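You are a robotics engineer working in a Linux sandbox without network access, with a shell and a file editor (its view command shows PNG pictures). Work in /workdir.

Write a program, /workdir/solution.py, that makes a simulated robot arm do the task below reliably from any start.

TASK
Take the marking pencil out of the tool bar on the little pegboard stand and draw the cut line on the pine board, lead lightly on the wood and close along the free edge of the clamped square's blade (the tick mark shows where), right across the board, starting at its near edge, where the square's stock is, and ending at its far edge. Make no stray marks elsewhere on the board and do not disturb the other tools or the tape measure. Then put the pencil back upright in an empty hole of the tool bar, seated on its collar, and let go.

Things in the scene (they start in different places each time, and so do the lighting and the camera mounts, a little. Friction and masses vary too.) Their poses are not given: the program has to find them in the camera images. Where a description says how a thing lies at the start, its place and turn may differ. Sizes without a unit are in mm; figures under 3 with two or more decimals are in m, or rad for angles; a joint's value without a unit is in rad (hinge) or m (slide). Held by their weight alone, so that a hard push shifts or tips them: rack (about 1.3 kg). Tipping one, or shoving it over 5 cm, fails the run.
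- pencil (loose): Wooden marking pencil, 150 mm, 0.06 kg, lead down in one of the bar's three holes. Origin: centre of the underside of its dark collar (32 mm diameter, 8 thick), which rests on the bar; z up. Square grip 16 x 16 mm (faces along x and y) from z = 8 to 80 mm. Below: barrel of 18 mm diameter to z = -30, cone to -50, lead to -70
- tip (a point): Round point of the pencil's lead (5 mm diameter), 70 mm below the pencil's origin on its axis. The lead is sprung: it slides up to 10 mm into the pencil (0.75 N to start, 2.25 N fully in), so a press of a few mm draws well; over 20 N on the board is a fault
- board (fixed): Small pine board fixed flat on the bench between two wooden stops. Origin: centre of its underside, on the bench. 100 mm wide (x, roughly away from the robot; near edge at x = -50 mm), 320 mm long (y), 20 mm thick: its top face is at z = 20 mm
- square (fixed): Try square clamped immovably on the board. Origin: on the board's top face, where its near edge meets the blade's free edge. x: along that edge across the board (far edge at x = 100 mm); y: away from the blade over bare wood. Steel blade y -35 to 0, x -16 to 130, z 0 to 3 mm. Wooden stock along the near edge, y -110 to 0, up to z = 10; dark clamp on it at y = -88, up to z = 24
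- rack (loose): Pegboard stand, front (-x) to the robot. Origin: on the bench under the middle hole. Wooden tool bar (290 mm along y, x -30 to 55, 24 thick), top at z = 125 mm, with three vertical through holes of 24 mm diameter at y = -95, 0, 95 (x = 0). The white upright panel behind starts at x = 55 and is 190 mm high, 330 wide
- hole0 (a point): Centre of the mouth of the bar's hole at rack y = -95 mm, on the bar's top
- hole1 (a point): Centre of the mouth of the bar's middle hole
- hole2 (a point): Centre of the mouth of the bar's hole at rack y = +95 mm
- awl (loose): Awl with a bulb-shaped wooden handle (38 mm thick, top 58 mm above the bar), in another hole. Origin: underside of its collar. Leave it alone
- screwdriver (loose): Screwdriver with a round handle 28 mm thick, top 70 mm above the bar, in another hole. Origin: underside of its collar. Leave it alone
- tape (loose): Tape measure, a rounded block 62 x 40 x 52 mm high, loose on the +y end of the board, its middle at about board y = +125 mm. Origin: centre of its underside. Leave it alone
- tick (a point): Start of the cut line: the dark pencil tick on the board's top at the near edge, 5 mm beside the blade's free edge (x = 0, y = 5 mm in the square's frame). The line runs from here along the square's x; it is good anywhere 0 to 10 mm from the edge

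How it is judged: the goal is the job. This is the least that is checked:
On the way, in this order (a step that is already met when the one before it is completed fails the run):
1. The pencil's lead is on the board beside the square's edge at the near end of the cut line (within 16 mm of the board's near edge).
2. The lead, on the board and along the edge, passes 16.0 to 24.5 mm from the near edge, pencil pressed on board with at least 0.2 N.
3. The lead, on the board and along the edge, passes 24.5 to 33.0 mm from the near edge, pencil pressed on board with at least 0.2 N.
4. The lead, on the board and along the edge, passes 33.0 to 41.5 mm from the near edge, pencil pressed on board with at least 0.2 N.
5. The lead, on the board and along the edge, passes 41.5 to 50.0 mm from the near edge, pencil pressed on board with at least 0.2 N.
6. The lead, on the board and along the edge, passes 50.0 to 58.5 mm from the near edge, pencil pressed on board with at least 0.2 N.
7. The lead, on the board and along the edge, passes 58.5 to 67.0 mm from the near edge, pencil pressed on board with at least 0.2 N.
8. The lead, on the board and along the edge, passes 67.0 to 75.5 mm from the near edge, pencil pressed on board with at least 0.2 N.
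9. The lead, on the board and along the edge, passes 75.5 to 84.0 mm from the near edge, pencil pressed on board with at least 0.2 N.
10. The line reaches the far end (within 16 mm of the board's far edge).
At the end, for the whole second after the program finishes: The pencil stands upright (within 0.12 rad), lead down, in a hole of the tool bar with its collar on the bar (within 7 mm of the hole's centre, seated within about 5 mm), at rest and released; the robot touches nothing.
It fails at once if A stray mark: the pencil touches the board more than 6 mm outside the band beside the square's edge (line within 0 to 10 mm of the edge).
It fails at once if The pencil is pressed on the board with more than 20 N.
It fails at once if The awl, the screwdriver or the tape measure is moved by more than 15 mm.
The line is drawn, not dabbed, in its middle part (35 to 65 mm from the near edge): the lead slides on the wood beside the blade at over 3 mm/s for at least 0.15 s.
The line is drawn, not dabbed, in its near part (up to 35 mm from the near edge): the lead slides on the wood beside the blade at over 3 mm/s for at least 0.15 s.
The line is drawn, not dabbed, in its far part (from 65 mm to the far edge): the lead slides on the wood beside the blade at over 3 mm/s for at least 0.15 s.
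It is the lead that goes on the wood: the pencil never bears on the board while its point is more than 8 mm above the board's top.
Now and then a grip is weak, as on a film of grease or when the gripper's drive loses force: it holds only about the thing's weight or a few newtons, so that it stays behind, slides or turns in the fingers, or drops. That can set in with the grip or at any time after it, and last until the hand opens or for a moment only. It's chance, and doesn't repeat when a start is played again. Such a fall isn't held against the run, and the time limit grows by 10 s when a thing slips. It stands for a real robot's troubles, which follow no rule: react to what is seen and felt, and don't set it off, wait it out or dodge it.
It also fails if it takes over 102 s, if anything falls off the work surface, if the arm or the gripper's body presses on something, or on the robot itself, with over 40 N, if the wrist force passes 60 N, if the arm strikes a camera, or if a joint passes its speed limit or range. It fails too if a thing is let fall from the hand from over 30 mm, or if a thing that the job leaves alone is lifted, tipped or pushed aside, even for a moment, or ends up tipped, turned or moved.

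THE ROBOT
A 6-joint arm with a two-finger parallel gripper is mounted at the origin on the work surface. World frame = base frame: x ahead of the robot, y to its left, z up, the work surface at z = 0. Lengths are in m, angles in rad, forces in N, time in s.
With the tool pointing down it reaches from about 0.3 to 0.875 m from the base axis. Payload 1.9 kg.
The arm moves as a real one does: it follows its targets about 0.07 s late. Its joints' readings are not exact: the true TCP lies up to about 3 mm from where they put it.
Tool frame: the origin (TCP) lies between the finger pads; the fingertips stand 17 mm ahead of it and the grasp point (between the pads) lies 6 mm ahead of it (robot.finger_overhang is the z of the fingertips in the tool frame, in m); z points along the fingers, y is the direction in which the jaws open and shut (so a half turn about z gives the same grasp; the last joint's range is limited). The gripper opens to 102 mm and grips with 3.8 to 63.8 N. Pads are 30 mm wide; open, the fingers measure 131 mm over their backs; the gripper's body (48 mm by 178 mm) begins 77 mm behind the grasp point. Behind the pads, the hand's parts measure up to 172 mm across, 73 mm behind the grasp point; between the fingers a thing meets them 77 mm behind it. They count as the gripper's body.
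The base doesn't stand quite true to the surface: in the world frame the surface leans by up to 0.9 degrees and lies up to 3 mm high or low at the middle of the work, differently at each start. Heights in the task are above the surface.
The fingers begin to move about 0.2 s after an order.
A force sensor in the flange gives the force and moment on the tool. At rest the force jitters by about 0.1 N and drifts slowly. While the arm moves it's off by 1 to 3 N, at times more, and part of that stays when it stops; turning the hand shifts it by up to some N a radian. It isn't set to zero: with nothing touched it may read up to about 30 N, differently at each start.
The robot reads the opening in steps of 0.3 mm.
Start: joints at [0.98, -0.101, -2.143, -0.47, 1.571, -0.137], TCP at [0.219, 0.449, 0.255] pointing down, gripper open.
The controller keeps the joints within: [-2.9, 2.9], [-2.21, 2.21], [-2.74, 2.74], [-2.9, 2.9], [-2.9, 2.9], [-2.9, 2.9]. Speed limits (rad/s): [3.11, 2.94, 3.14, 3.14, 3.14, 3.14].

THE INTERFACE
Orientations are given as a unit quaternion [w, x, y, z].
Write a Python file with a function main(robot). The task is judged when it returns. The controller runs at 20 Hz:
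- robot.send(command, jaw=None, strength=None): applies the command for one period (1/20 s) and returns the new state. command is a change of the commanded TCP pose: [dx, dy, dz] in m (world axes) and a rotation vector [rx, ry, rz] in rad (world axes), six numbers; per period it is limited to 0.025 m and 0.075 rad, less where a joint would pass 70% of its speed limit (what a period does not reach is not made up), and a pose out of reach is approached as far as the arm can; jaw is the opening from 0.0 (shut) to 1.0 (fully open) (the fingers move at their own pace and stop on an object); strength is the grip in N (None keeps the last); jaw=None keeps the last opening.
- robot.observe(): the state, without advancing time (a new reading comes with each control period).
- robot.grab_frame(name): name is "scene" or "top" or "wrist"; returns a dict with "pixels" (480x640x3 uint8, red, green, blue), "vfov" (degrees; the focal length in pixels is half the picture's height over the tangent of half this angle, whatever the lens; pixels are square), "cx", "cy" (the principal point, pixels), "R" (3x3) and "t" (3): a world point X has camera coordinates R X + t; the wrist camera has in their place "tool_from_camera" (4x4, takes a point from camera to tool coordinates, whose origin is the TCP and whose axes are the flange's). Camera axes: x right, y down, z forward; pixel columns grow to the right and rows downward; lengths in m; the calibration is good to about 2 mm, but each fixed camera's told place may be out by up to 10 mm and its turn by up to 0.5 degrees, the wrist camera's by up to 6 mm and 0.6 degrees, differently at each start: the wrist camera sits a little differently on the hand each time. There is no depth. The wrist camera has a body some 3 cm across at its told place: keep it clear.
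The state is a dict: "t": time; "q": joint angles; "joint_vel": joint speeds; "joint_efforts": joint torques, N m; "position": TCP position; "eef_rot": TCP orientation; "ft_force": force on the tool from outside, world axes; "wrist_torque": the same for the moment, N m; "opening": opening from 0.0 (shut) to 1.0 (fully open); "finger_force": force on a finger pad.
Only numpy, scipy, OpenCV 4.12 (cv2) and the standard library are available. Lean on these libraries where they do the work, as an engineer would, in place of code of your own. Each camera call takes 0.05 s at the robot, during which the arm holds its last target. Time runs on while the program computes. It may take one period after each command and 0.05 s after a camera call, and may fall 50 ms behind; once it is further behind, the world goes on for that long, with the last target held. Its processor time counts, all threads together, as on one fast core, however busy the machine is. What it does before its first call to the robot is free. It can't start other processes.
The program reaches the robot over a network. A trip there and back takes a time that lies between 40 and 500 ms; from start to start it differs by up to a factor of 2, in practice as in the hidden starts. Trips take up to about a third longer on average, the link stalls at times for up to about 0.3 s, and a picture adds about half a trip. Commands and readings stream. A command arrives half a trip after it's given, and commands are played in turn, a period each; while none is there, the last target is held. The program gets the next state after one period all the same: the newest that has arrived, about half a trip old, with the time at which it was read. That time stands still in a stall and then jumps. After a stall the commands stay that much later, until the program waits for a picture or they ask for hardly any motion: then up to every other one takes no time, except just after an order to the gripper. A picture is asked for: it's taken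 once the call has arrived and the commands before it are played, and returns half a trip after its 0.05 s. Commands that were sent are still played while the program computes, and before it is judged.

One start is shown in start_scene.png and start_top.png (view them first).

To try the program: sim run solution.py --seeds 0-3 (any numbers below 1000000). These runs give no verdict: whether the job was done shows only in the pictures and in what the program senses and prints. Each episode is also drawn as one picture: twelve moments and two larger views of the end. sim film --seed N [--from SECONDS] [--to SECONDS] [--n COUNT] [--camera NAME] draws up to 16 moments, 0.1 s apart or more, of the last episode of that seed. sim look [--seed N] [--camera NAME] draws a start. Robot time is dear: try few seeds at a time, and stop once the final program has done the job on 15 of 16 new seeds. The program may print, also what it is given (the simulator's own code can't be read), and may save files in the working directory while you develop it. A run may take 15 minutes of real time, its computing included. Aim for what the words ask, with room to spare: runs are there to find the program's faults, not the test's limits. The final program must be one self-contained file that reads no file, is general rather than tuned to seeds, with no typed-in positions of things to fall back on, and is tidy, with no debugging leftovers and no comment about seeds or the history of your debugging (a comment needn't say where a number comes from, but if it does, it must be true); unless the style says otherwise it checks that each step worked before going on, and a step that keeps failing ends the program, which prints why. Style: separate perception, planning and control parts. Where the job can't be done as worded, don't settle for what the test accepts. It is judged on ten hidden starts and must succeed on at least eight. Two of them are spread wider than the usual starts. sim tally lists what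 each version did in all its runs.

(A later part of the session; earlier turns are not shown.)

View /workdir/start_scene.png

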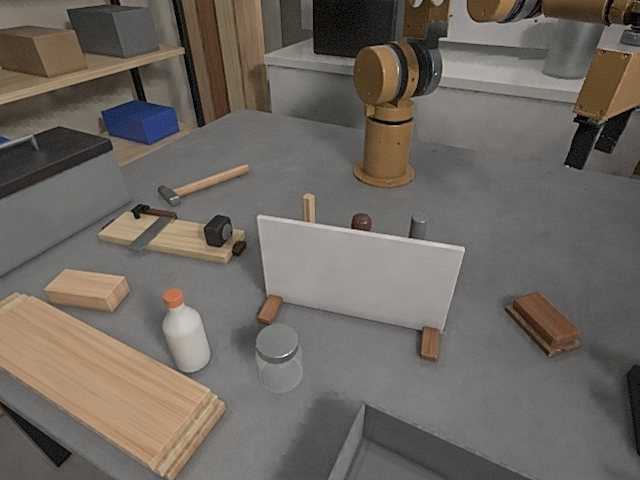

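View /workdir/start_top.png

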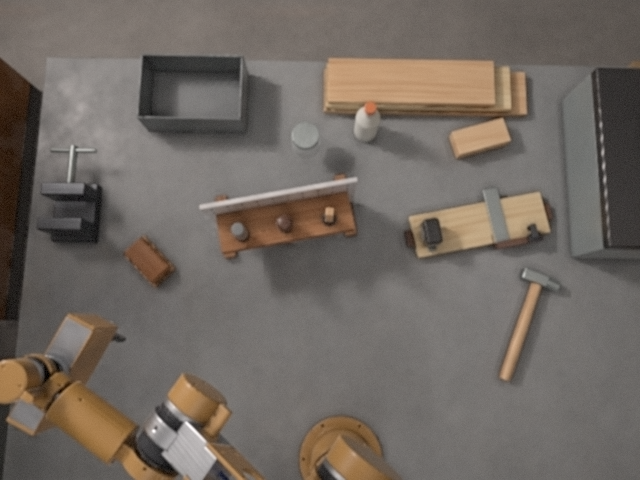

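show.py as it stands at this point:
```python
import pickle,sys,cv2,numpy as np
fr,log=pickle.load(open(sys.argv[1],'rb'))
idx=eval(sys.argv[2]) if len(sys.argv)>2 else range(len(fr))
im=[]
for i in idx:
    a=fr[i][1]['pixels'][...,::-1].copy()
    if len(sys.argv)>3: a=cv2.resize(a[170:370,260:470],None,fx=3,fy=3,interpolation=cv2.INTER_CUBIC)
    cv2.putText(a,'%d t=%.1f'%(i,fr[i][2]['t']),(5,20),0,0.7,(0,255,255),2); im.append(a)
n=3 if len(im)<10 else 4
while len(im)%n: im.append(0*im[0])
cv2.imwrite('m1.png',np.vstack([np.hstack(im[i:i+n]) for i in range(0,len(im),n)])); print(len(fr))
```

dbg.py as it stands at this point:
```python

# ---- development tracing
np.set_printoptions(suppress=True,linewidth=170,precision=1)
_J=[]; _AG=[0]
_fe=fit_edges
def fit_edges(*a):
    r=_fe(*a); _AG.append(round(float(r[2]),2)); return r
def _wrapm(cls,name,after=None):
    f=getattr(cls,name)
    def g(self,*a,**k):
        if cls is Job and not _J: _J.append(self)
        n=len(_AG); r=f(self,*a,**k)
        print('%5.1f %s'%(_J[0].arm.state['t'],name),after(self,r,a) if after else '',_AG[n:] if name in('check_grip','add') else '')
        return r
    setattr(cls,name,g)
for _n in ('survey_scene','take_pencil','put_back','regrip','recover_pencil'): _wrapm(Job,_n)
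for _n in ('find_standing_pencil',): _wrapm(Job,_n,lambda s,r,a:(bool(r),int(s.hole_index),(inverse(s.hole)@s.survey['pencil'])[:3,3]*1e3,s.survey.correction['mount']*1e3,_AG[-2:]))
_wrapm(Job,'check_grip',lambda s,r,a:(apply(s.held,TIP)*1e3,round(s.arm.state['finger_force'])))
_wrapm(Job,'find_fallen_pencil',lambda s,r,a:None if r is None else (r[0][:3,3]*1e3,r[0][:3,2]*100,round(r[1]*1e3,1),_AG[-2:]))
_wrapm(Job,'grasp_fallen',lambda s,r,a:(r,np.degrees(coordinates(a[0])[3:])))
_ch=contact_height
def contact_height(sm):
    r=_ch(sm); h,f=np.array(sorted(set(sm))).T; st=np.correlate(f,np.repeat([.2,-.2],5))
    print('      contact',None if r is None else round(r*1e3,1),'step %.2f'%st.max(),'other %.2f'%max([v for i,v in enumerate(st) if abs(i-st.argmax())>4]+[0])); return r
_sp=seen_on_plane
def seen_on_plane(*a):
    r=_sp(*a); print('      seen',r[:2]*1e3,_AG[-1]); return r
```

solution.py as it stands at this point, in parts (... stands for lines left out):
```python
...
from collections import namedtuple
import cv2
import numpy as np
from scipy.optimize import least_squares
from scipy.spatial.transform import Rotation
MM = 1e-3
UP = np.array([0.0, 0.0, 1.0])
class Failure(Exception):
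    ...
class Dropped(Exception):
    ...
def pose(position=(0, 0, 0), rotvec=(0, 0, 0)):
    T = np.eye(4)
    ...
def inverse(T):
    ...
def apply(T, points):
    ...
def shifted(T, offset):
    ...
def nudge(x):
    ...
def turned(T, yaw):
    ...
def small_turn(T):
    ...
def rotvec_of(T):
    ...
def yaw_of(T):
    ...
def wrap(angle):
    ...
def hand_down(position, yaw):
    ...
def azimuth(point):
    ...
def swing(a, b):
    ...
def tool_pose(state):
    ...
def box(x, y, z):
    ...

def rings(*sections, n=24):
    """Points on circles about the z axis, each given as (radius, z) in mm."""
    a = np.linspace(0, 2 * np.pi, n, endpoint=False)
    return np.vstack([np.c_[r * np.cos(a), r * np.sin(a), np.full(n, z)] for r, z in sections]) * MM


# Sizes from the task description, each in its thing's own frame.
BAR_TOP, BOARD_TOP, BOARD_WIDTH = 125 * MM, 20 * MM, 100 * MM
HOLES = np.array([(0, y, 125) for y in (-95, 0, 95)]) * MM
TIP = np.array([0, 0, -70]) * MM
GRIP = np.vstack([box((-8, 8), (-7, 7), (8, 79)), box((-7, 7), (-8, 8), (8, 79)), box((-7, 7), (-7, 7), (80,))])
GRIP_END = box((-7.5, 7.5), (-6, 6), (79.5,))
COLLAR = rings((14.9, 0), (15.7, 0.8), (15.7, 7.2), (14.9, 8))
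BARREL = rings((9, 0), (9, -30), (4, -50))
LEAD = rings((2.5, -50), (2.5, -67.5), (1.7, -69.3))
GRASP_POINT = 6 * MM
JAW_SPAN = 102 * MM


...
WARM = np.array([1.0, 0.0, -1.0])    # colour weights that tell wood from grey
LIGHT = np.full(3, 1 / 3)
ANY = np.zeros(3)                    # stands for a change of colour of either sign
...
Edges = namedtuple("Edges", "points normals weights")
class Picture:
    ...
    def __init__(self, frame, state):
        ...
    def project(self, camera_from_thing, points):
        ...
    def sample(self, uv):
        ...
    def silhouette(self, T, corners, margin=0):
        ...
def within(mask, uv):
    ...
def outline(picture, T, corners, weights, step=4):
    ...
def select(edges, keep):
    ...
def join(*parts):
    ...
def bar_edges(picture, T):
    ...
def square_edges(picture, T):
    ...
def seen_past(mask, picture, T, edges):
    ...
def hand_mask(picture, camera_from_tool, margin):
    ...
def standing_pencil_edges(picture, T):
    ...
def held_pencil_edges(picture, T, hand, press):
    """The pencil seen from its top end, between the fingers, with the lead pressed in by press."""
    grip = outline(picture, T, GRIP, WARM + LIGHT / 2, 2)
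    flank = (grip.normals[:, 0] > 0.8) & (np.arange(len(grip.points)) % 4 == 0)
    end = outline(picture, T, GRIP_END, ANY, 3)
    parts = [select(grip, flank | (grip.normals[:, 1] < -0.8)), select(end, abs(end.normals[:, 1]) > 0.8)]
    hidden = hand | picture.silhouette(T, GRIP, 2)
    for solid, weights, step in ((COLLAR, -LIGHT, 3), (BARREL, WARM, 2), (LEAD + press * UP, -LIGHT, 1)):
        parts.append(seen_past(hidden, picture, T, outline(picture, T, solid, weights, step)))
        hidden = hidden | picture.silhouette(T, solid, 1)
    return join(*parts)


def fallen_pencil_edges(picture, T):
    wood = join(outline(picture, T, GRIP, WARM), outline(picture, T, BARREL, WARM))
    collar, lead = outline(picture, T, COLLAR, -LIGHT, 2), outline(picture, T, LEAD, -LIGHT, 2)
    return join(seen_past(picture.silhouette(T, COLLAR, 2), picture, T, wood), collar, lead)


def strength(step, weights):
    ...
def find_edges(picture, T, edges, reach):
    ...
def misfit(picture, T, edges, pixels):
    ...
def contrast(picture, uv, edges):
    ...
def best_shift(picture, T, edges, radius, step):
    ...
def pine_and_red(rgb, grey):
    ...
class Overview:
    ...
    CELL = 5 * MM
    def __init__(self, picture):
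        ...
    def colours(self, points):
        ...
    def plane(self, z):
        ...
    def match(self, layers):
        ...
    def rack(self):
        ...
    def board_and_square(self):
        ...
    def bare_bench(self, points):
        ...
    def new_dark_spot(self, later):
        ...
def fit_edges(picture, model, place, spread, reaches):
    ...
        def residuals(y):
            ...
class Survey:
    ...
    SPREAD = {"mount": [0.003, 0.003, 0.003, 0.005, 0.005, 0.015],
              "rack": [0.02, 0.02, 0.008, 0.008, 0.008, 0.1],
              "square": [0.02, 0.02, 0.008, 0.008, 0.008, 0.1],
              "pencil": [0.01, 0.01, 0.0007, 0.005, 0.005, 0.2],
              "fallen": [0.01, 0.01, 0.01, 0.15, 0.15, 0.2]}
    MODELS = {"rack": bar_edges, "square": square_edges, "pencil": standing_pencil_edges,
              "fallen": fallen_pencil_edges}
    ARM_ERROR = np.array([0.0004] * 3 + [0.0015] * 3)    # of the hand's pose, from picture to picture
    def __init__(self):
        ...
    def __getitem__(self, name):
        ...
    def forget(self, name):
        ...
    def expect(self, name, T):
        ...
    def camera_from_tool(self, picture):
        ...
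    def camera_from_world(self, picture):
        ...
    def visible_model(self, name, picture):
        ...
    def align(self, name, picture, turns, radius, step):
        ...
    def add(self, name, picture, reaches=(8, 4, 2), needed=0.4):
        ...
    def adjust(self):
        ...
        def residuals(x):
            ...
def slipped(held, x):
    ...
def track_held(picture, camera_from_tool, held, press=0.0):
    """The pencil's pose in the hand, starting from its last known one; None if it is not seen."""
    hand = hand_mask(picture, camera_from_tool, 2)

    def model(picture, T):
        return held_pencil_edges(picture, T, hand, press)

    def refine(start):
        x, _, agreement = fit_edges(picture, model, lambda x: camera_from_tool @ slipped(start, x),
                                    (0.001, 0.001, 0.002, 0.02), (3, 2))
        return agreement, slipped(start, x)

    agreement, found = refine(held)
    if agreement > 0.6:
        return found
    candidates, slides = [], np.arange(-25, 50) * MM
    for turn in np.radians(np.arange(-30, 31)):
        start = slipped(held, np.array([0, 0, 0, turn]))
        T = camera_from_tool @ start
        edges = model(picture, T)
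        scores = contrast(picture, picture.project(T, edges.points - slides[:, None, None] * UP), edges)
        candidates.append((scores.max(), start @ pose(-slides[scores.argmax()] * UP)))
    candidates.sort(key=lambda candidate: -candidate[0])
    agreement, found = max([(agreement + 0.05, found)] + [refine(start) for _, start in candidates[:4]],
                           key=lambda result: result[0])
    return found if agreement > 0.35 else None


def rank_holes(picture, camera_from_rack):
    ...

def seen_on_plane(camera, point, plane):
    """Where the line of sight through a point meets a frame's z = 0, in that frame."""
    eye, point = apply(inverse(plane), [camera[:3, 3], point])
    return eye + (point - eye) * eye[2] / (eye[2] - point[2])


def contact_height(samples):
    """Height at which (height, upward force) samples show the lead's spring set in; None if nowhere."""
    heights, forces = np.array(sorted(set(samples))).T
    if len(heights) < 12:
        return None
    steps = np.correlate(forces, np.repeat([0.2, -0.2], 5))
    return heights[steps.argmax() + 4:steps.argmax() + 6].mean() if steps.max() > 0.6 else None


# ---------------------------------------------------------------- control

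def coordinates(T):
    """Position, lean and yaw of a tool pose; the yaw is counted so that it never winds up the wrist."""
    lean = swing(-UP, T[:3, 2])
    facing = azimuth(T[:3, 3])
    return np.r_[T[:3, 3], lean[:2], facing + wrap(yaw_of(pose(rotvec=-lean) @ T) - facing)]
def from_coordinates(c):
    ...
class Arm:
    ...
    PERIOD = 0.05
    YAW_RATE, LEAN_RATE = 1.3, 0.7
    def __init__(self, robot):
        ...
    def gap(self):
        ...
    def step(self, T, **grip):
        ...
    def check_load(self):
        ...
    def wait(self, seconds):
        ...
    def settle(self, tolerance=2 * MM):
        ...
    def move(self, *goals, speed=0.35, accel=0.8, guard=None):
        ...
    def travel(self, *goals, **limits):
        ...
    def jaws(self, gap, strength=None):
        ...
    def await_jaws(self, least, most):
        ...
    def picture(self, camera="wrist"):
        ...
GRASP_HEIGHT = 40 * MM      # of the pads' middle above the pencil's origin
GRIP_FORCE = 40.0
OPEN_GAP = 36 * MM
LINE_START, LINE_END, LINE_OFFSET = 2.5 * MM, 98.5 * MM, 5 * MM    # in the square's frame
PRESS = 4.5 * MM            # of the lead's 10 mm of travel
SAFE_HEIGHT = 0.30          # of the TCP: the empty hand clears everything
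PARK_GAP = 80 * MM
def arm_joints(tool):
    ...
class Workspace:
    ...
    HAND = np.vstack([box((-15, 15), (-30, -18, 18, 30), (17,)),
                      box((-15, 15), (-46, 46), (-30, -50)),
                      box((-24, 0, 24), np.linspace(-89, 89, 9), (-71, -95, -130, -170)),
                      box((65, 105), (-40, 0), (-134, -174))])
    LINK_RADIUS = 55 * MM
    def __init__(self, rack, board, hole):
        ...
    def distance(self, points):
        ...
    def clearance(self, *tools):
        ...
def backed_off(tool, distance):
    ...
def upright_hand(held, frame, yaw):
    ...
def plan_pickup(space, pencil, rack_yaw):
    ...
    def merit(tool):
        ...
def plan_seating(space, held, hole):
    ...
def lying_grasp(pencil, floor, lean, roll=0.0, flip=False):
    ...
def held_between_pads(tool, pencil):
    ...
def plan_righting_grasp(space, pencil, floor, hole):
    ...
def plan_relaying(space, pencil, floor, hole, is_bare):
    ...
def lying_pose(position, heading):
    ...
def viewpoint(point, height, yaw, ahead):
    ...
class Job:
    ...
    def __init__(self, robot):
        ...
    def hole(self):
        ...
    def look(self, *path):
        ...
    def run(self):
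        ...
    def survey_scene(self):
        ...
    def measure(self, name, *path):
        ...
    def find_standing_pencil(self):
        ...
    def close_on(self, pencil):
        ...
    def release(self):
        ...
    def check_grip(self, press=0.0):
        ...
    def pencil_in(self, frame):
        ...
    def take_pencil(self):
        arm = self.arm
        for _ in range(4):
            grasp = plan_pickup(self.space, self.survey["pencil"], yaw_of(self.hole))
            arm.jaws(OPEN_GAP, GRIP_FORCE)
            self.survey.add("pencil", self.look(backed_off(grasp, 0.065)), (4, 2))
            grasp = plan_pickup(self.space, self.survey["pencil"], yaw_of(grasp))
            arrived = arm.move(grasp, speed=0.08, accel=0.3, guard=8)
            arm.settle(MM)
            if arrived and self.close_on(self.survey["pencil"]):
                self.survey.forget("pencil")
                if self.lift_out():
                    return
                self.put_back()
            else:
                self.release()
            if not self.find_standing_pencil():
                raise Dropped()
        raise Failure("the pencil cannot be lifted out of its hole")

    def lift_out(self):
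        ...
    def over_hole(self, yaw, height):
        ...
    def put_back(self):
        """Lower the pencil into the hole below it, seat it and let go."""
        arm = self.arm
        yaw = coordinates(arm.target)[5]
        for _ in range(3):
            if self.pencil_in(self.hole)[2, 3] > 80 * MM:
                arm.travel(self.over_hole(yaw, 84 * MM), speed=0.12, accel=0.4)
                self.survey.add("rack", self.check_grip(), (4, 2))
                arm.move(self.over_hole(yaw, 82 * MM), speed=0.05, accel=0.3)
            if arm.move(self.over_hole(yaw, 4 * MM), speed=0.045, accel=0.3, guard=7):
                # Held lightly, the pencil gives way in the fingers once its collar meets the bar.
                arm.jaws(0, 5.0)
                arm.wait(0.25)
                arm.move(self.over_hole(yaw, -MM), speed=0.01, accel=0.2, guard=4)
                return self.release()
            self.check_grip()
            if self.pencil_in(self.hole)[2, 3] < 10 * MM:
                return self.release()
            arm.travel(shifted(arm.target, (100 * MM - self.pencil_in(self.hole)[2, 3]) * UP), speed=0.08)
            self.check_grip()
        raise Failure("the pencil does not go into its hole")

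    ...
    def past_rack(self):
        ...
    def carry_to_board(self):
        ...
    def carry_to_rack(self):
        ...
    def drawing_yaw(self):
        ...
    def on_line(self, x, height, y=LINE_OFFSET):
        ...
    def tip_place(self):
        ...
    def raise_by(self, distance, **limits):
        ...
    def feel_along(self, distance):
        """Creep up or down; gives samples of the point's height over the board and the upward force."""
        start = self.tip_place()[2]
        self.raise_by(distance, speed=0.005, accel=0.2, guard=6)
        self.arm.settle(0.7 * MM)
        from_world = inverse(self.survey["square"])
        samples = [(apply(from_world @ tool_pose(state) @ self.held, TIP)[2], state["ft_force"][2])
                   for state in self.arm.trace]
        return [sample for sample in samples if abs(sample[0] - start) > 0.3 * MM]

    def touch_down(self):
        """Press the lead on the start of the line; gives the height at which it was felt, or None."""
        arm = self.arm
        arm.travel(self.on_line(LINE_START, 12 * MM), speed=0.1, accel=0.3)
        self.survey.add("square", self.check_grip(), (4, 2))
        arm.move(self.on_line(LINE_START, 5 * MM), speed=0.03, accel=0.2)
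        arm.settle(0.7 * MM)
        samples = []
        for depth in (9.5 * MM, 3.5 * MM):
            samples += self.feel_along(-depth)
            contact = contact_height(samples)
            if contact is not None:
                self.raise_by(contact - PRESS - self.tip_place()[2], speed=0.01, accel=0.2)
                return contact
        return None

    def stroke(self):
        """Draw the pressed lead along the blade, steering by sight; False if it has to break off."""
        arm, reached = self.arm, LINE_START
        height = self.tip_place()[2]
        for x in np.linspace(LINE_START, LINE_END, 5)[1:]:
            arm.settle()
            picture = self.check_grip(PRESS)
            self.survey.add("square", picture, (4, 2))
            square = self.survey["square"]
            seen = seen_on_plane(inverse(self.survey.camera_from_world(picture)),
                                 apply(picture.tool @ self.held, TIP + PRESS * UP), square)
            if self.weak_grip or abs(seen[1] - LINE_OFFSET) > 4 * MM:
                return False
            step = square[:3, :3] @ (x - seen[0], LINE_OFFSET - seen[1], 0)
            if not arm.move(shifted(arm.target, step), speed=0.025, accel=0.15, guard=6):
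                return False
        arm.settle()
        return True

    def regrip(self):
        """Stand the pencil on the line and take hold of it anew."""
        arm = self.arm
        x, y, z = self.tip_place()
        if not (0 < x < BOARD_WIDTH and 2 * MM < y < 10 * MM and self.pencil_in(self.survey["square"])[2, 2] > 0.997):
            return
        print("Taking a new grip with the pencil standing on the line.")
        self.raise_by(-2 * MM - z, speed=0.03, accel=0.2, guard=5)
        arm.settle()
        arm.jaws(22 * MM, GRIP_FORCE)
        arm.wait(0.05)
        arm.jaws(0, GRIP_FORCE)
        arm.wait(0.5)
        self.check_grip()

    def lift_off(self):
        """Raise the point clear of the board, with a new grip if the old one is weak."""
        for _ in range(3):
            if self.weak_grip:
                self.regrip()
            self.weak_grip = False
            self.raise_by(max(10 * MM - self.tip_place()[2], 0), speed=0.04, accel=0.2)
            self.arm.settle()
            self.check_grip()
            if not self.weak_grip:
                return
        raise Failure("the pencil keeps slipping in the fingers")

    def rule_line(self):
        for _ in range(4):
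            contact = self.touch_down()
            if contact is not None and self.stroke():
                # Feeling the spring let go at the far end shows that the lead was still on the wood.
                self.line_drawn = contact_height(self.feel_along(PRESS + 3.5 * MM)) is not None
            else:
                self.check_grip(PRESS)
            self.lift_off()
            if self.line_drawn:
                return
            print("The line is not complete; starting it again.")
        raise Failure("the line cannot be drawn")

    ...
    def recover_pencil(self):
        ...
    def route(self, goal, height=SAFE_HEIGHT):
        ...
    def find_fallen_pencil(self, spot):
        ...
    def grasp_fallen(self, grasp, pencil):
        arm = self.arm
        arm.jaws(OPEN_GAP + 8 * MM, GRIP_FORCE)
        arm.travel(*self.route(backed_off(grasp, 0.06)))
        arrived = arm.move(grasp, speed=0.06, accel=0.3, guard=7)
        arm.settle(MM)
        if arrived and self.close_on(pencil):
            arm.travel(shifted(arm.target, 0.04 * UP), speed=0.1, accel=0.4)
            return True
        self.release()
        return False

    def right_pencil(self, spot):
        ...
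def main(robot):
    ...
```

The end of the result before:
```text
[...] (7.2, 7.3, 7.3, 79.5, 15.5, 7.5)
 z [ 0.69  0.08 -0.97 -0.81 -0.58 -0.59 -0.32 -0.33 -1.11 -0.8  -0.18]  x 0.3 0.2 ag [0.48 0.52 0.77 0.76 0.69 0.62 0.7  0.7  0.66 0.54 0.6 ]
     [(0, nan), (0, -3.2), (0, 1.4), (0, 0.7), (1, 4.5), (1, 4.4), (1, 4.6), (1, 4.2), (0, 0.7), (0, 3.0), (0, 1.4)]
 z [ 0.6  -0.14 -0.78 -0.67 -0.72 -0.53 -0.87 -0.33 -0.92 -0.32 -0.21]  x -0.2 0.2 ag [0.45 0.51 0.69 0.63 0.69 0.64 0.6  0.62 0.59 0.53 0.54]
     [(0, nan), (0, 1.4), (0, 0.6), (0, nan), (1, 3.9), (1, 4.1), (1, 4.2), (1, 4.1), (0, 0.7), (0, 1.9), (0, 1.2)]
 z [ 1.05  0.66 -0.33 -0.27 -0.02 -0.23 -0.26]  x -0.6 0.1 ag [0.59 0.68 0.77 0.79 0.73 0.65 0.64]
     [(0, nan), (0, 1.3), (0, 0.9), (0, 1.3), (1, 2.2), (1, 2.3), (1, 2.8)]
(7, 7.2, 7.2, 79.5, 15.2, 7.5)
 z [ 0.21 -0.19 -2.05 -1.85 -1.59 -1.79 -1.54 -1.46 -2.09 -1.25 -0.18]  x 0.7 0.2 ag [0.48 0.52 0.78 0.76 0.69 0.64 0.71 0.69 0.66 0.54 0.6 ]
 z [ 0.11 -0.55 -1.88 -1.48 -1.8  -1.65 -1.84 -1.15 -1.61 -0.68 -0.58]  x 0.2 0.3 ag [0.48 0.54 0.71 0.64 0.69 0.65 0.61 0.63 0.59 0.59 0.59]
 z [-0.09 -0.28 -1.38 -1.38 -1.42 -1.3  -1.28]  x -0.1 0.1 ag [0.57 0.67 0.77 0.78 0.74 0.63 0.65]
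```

```bash
cd /workdir; python3 - <<'E'
s=open('solution.py').read()
def rep(a,b):
    global s
    assert s.count(a)==1,(s.count(a),a); s=s.replace(a,b)
a=s.index('GRIP = np.vstack'); b=s.index('BARREL =')
s=s[:a]+'''GRIP = np.vstack([box((-8, 8), (-7, 7), (8, 79)), box((-7, 7), (-8, 8), (8, 79)), box((-7, 7), (-7, 7), (80,))])
COLLAR = rings((14.9, 0), (15.7, 0.8), (15.7, 7.2), (14.9, 8))
'''+s[b:]
rep('# Sizes from the task description, each in its thing\'s own frame.','# Sizes, each in its thing\'s own frame; the pencil\'s edges are bevelled.')
a=s.index('    grip = outline(picture, T, GRIP, WARM + LIGHT / 2, 2)'); b=s.index('def fallen_pencil_edges')
s=s[:a]+'''    # At this slant the edges that show lie just inside the bevels.
    grip = outline(picture, T, box((-7.2, 7.2), (-7.3, 7.3), (8, 79)), WARM + LIGHT / 2, 2)
    end = outline(picture, T, box((-7.3, 7.3), (-6, 6), (79.5,)), ANY, 3)
    flank = (grip.normals[:, 0] > 0.8) & (np.arange(len(grip.points)) % 4 == 0)
    parts = [select(grip, flank | (grip.normals[:, 1] < -0.8)), select(end, abs(end.normals[:, 1]) > 0.8)]
    hidden = hand | picture.silhouette(T, GRIP, 2)
    lead = LEAD + press * UP
    for shown, solid, weights, step in ((rings((15.5, 7.5)), COLLAR, -LIGHT, 3), (BARREL, BARREL, WARM, 2),
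                                        (lead, lead, -LIGHT, 1)):
        parts.append(seen_past(hidden, picture, T, outline(picture, T, shown, weights, step)))
        hidden = hidden | picture.silhouette(T, solid, 1)
    return join(*parts)


'''+s[b:]
rep('if agreement > 0.6:','if agreement > 0.55:'); rep('agreement + 0.05','agreement + 0.08')
a=s.index('def contact_height'); b=s.index('# ---------------------------------------------------------------- control')
s=s[:a]+'''def contact_height(samples, expected):
    """Height near expected where (height, upward force) samples show the spring's preload; else None."""
    if len(set(samples)) < 10:
        return None
    heights, forces = np.array(sorted(set(samples))).T
    steps = np.correlate(forces, np.repeat([0.25, -0.25], 4))
    places = (heights[3:-4] + heights[4:-3]) / 2
    best = np.argmax(steps - 0.015 * ((places - expected) / MM) ** 2)
    return places[best] if steps[best] > 0.5 else None


'''+s[b:]
rep('''        self.arm.settle(0.7 * MM)
        from_world''','''        self.arm.settle()
        from_world''')
rep('''        arm.settle(0.7 * MM)
        samples = []
        for depth in (9.5 * MM, 3.5 * MM):
            samples += self.feel_along(-depth)
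            contact = contact_height(samples)
            if contact is not None:
                self.raise_by(contact - PRESS - self.tip_place()[2], speed=0.01, accel=0.2)
''','''        arm.settle(MM)
        samples = []
        for depth in (9.5 * MM, 3 * MM):
            samples += self.feel_along(-depth)
            contact = contact_height(samples, -0.5 * MM)
            if contact is not None:
                self.raise_by(min(contact, MM) - PRESS - self.tip_place()[2], speed=0.01, accel=0.2)
''')
rep('''                # Feeling the spring let go at the far end shows that the lead was still on the wood.
                self.line_drawn = contact_height(self.feel_along(PRESS + 3.5 * MM)) is not None
''','''                self.line_drawn = self.lead_is_pressed()
''')
rep('''    def regrip(self):''','''    def lead_is_pressed(self):
        """Ease off and feel for the spring letting go; if in doubt, feel again on the way back down."""
        expected = self.tip_place()[2] + PRESS
        return any(contact_height(self.feel_along(sign * (PRESS + 3.5 * MM)), expected) is not None
                   for sign in (1, -1))

    def regrip(self):''')
rep('''        arm, reached = self.arm, LINE_START
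        height = self.tip_place()[2]
''','''        arm = self.arm
''')
open('solution.py','w').write(s)
d=open('dbg.py').read()
d=d.replace('def contact_height(sm):','def contact_height(sm,e):').replace('_ch(sm)','_ch(sm,e)').replace('[.2,-.2],5','[.25,-.25],4')
open('dbg.py','w').write(d)
E
cat > inj.py <<'E'

# ---- development fault injection: FAULTS = [(job method, nth call, periods after its start, kind)]
_pend=[]; _cnt={}
def _hook(name):
    f=getattr(Job,name)
    def g(self,*a,**k):
        _cnt[name]=_cnt.get(name,0)+1
        for m,n,d,kind in FAULTS:
            if m==name and n==_cnt[name]:
                _pend.append([d,0.0175/JAW_SPAN if kind!='drop' else 0.03/JAW_SPAN]); _pend.append([d+{'slide':1,'stay':14,'drop':8}[kind],0.0])
        return f(self,*a,**k)
    setattr(Job,name,g)
for _n in {f[0] for f in FAULTS}: _hook(_n)
_step=Arm.step
def _istep(self,T,**grip):
    for p in list(_pend):
        p[0]-=1
        if p[0]<0: grip=dict(jaw=p[1]); _pend.remove(p); print('   INJECT',self.state['t'],p[1])
    _step(self,T,**grip)
Arm.step=_istep
E
mk(){ (cat solution.py dbg.py; echo "FAULTS=$1"; cat inj.py rec.py) > dev.py; }
mk "[('lift_out',1,0,'stay'),('carry_to_board',1,25,'drop')]"; sim run dev.py --seeds 11
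```

```text
seed 11: ran (43.4 s, 2.06 s of it while the program computed)
  peaks (forces smoothed over 0.04 s; joint_speed as a share of its limit): {'wrist_N': 7.02, 'joint_speed': 0.43}
  printed:
     11.3 find_standing_pencil (True, 2, array([0.1, 0.6, 0.3]), array([ 1.2,  1.3, -1. ,  3.1,  0.8,  7.2]), [1.0, 0.79]) 
     11.3 survey_scene  
       INJECT 14.6333 0.1715686274509804
    The pencil has slipped: its point moved 17 mm.
    The gripper has lost force.
     15.5 check_grip (array([-11.1,   0.3, 129. ]), 0) [0.11, 0.31, 0.36, 0.37, 0.28]
       INJECT 15.6667 0.0
     18.8 put_back  
     20.0 find_standing_pencil (True, 2, array([ 0.4, -2.4,  0.4]), array([ 1.2,  1.3, -0.8,  3.5,  0.8,  6.8]), [1.0, 0.86]) 
     24.4 check_grip (array([  0. ,  -0.8, 116. ]), 39) [0.3, 0.37, 0.34, 0.32, 0.31]
     26.1 check_grip (array([ -0. ,  -0.8, 116.5]), 39) [0.41, 0.32, 0.45, 0.44, 0.26]
     26.1 take_pencil  
       INJECT 27.4833 0.2941176470588235
       INJECT 27.8917 0.0
    The pencil has dropped from the hand.
     34.4 find_fallen_pencil None 
     37.9 find_fallen_pencil None 
     41.5 find_fallen_pencil None 
    Stopped: the dropped pencil cannot be recovered.
    saved data/r_14381351009.pkl
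seed 11 drawn, picture: /workdir/pics/film_9_11.png
1 run
```

```bash
cd /workdir; python3 show.py data/r_14381351009.pkl "[7,8,9,10,11,0,12,13,15]"
```

View /workdir/m1.png

```text
18
```

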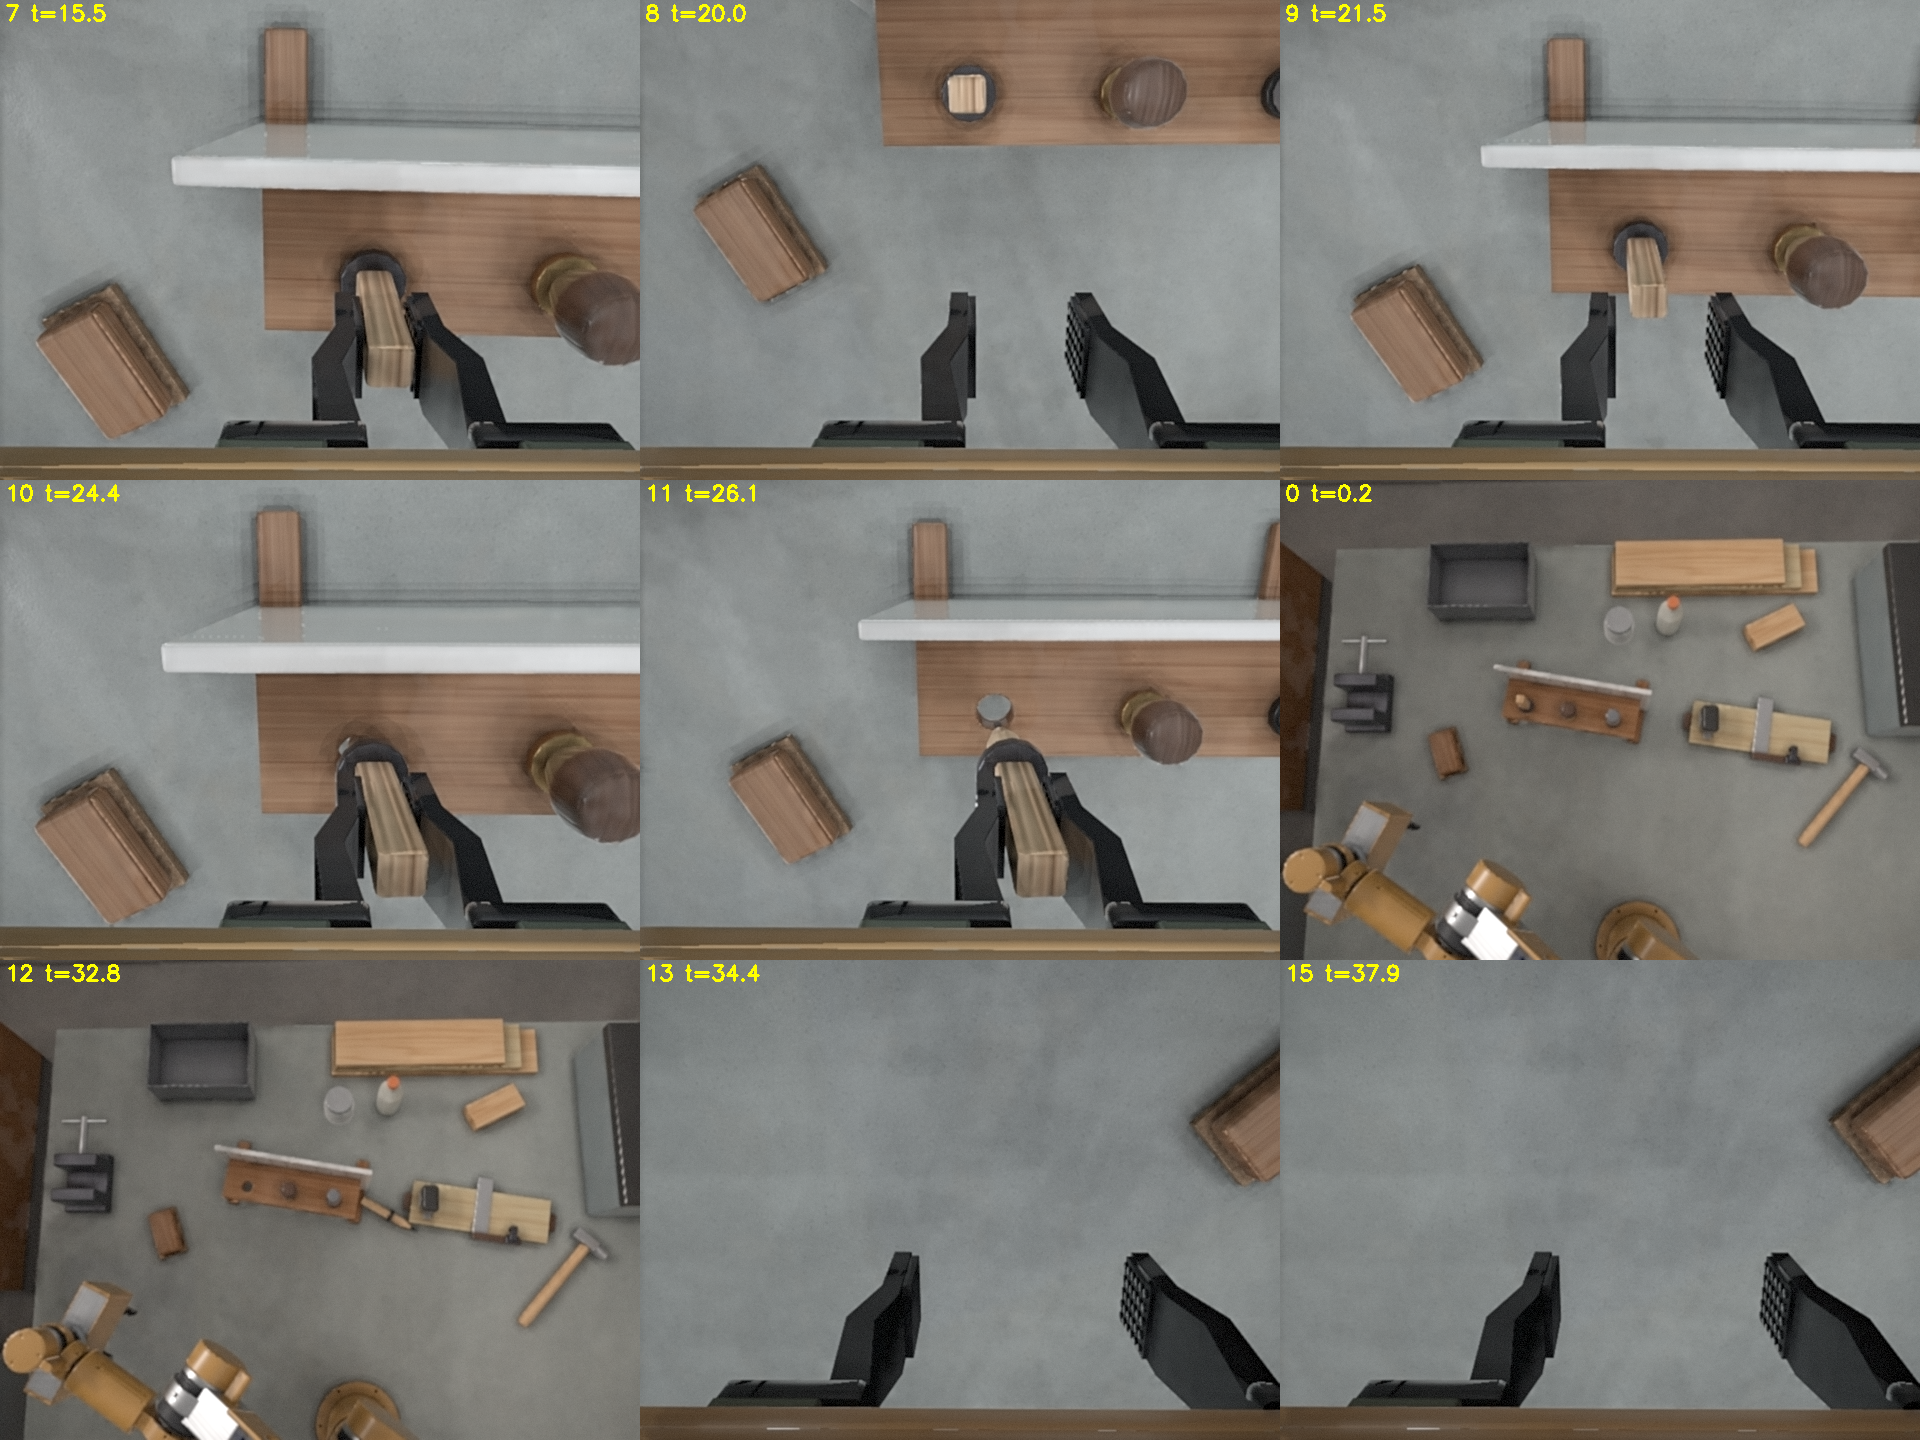

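```bash
cd /workdir; cat > t5.py <<'E'
exec(open('replay.py').read())
fr,log,P,S,held=load('data/r_14381351009.pkl'); ims=[]
print(held*1e3)
S.expect('pencil',S['pencil']); S.align('pencil',P[8],np.arange(-45,45,5),9,1); S.add('pencil',P[8],(3,2)); S.add('pencil',P[9],(4,2))
st=next(s for c,k,s in log if s['opening']<0.17 and s['t']>22); held2=held_between_pads(tool_pose(st),S['pencil']); print(held2*1e3)
for i,h0 in ((7,held@pose([0,0,-.015])),(10,held2),(11,held2)):
  p=P[i]
  for h in (h0,track_held(p,S.camera_from_tool(p),held if i==7 else held2)):
        print(apply(h,TIP)*1e3)
        T=S.camera_from_tool(p)@h; u0=np.array([325,225])
        im=cv2.resize(fr[i][1]['pixels'][u0[1]:u0[1]+220,u0[0]:u0[0]+110,::-1],None,fx=4,fy=4,interpolation=cv2.INTER_CUBIC)
        for u in p.project(T,held_pencil_edges(p,T,hand_mask(p,S.camera_from_tool(p),2),0).points): cv2.circle(im,tuple(np.int32((u-u0+.5)*4)),1,(0,255,0))
        ims.append(im)
cv2.imwrite('m1.png',np.hstack(ims))
E
python3 t5.py
```

View /workdir/m1.png

```text
[[ 1000.      0.      0.6    -0.1]
 [    0.  -1000.     -0.      0. ]
 [    0.6     0.  -1000.     46.3]
 [    0.      0.      0.   1000. ]]
[[ 1000.      0.      0.5    -0. ]
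 [    0.  -1000.     -0.      0. ]
 [    0.5     0.  -1000.     46.4]
 [    0.      0.      0.   1000. ]]
[ -0.1   0.  131.3]
[-11.3   0.3 129.6]
[ -0.1   0.  116.4]
[  0.1  -0.7 116.4]
[ -0.1   0.  116.4]
[  0.   -0.8 116.6]
```

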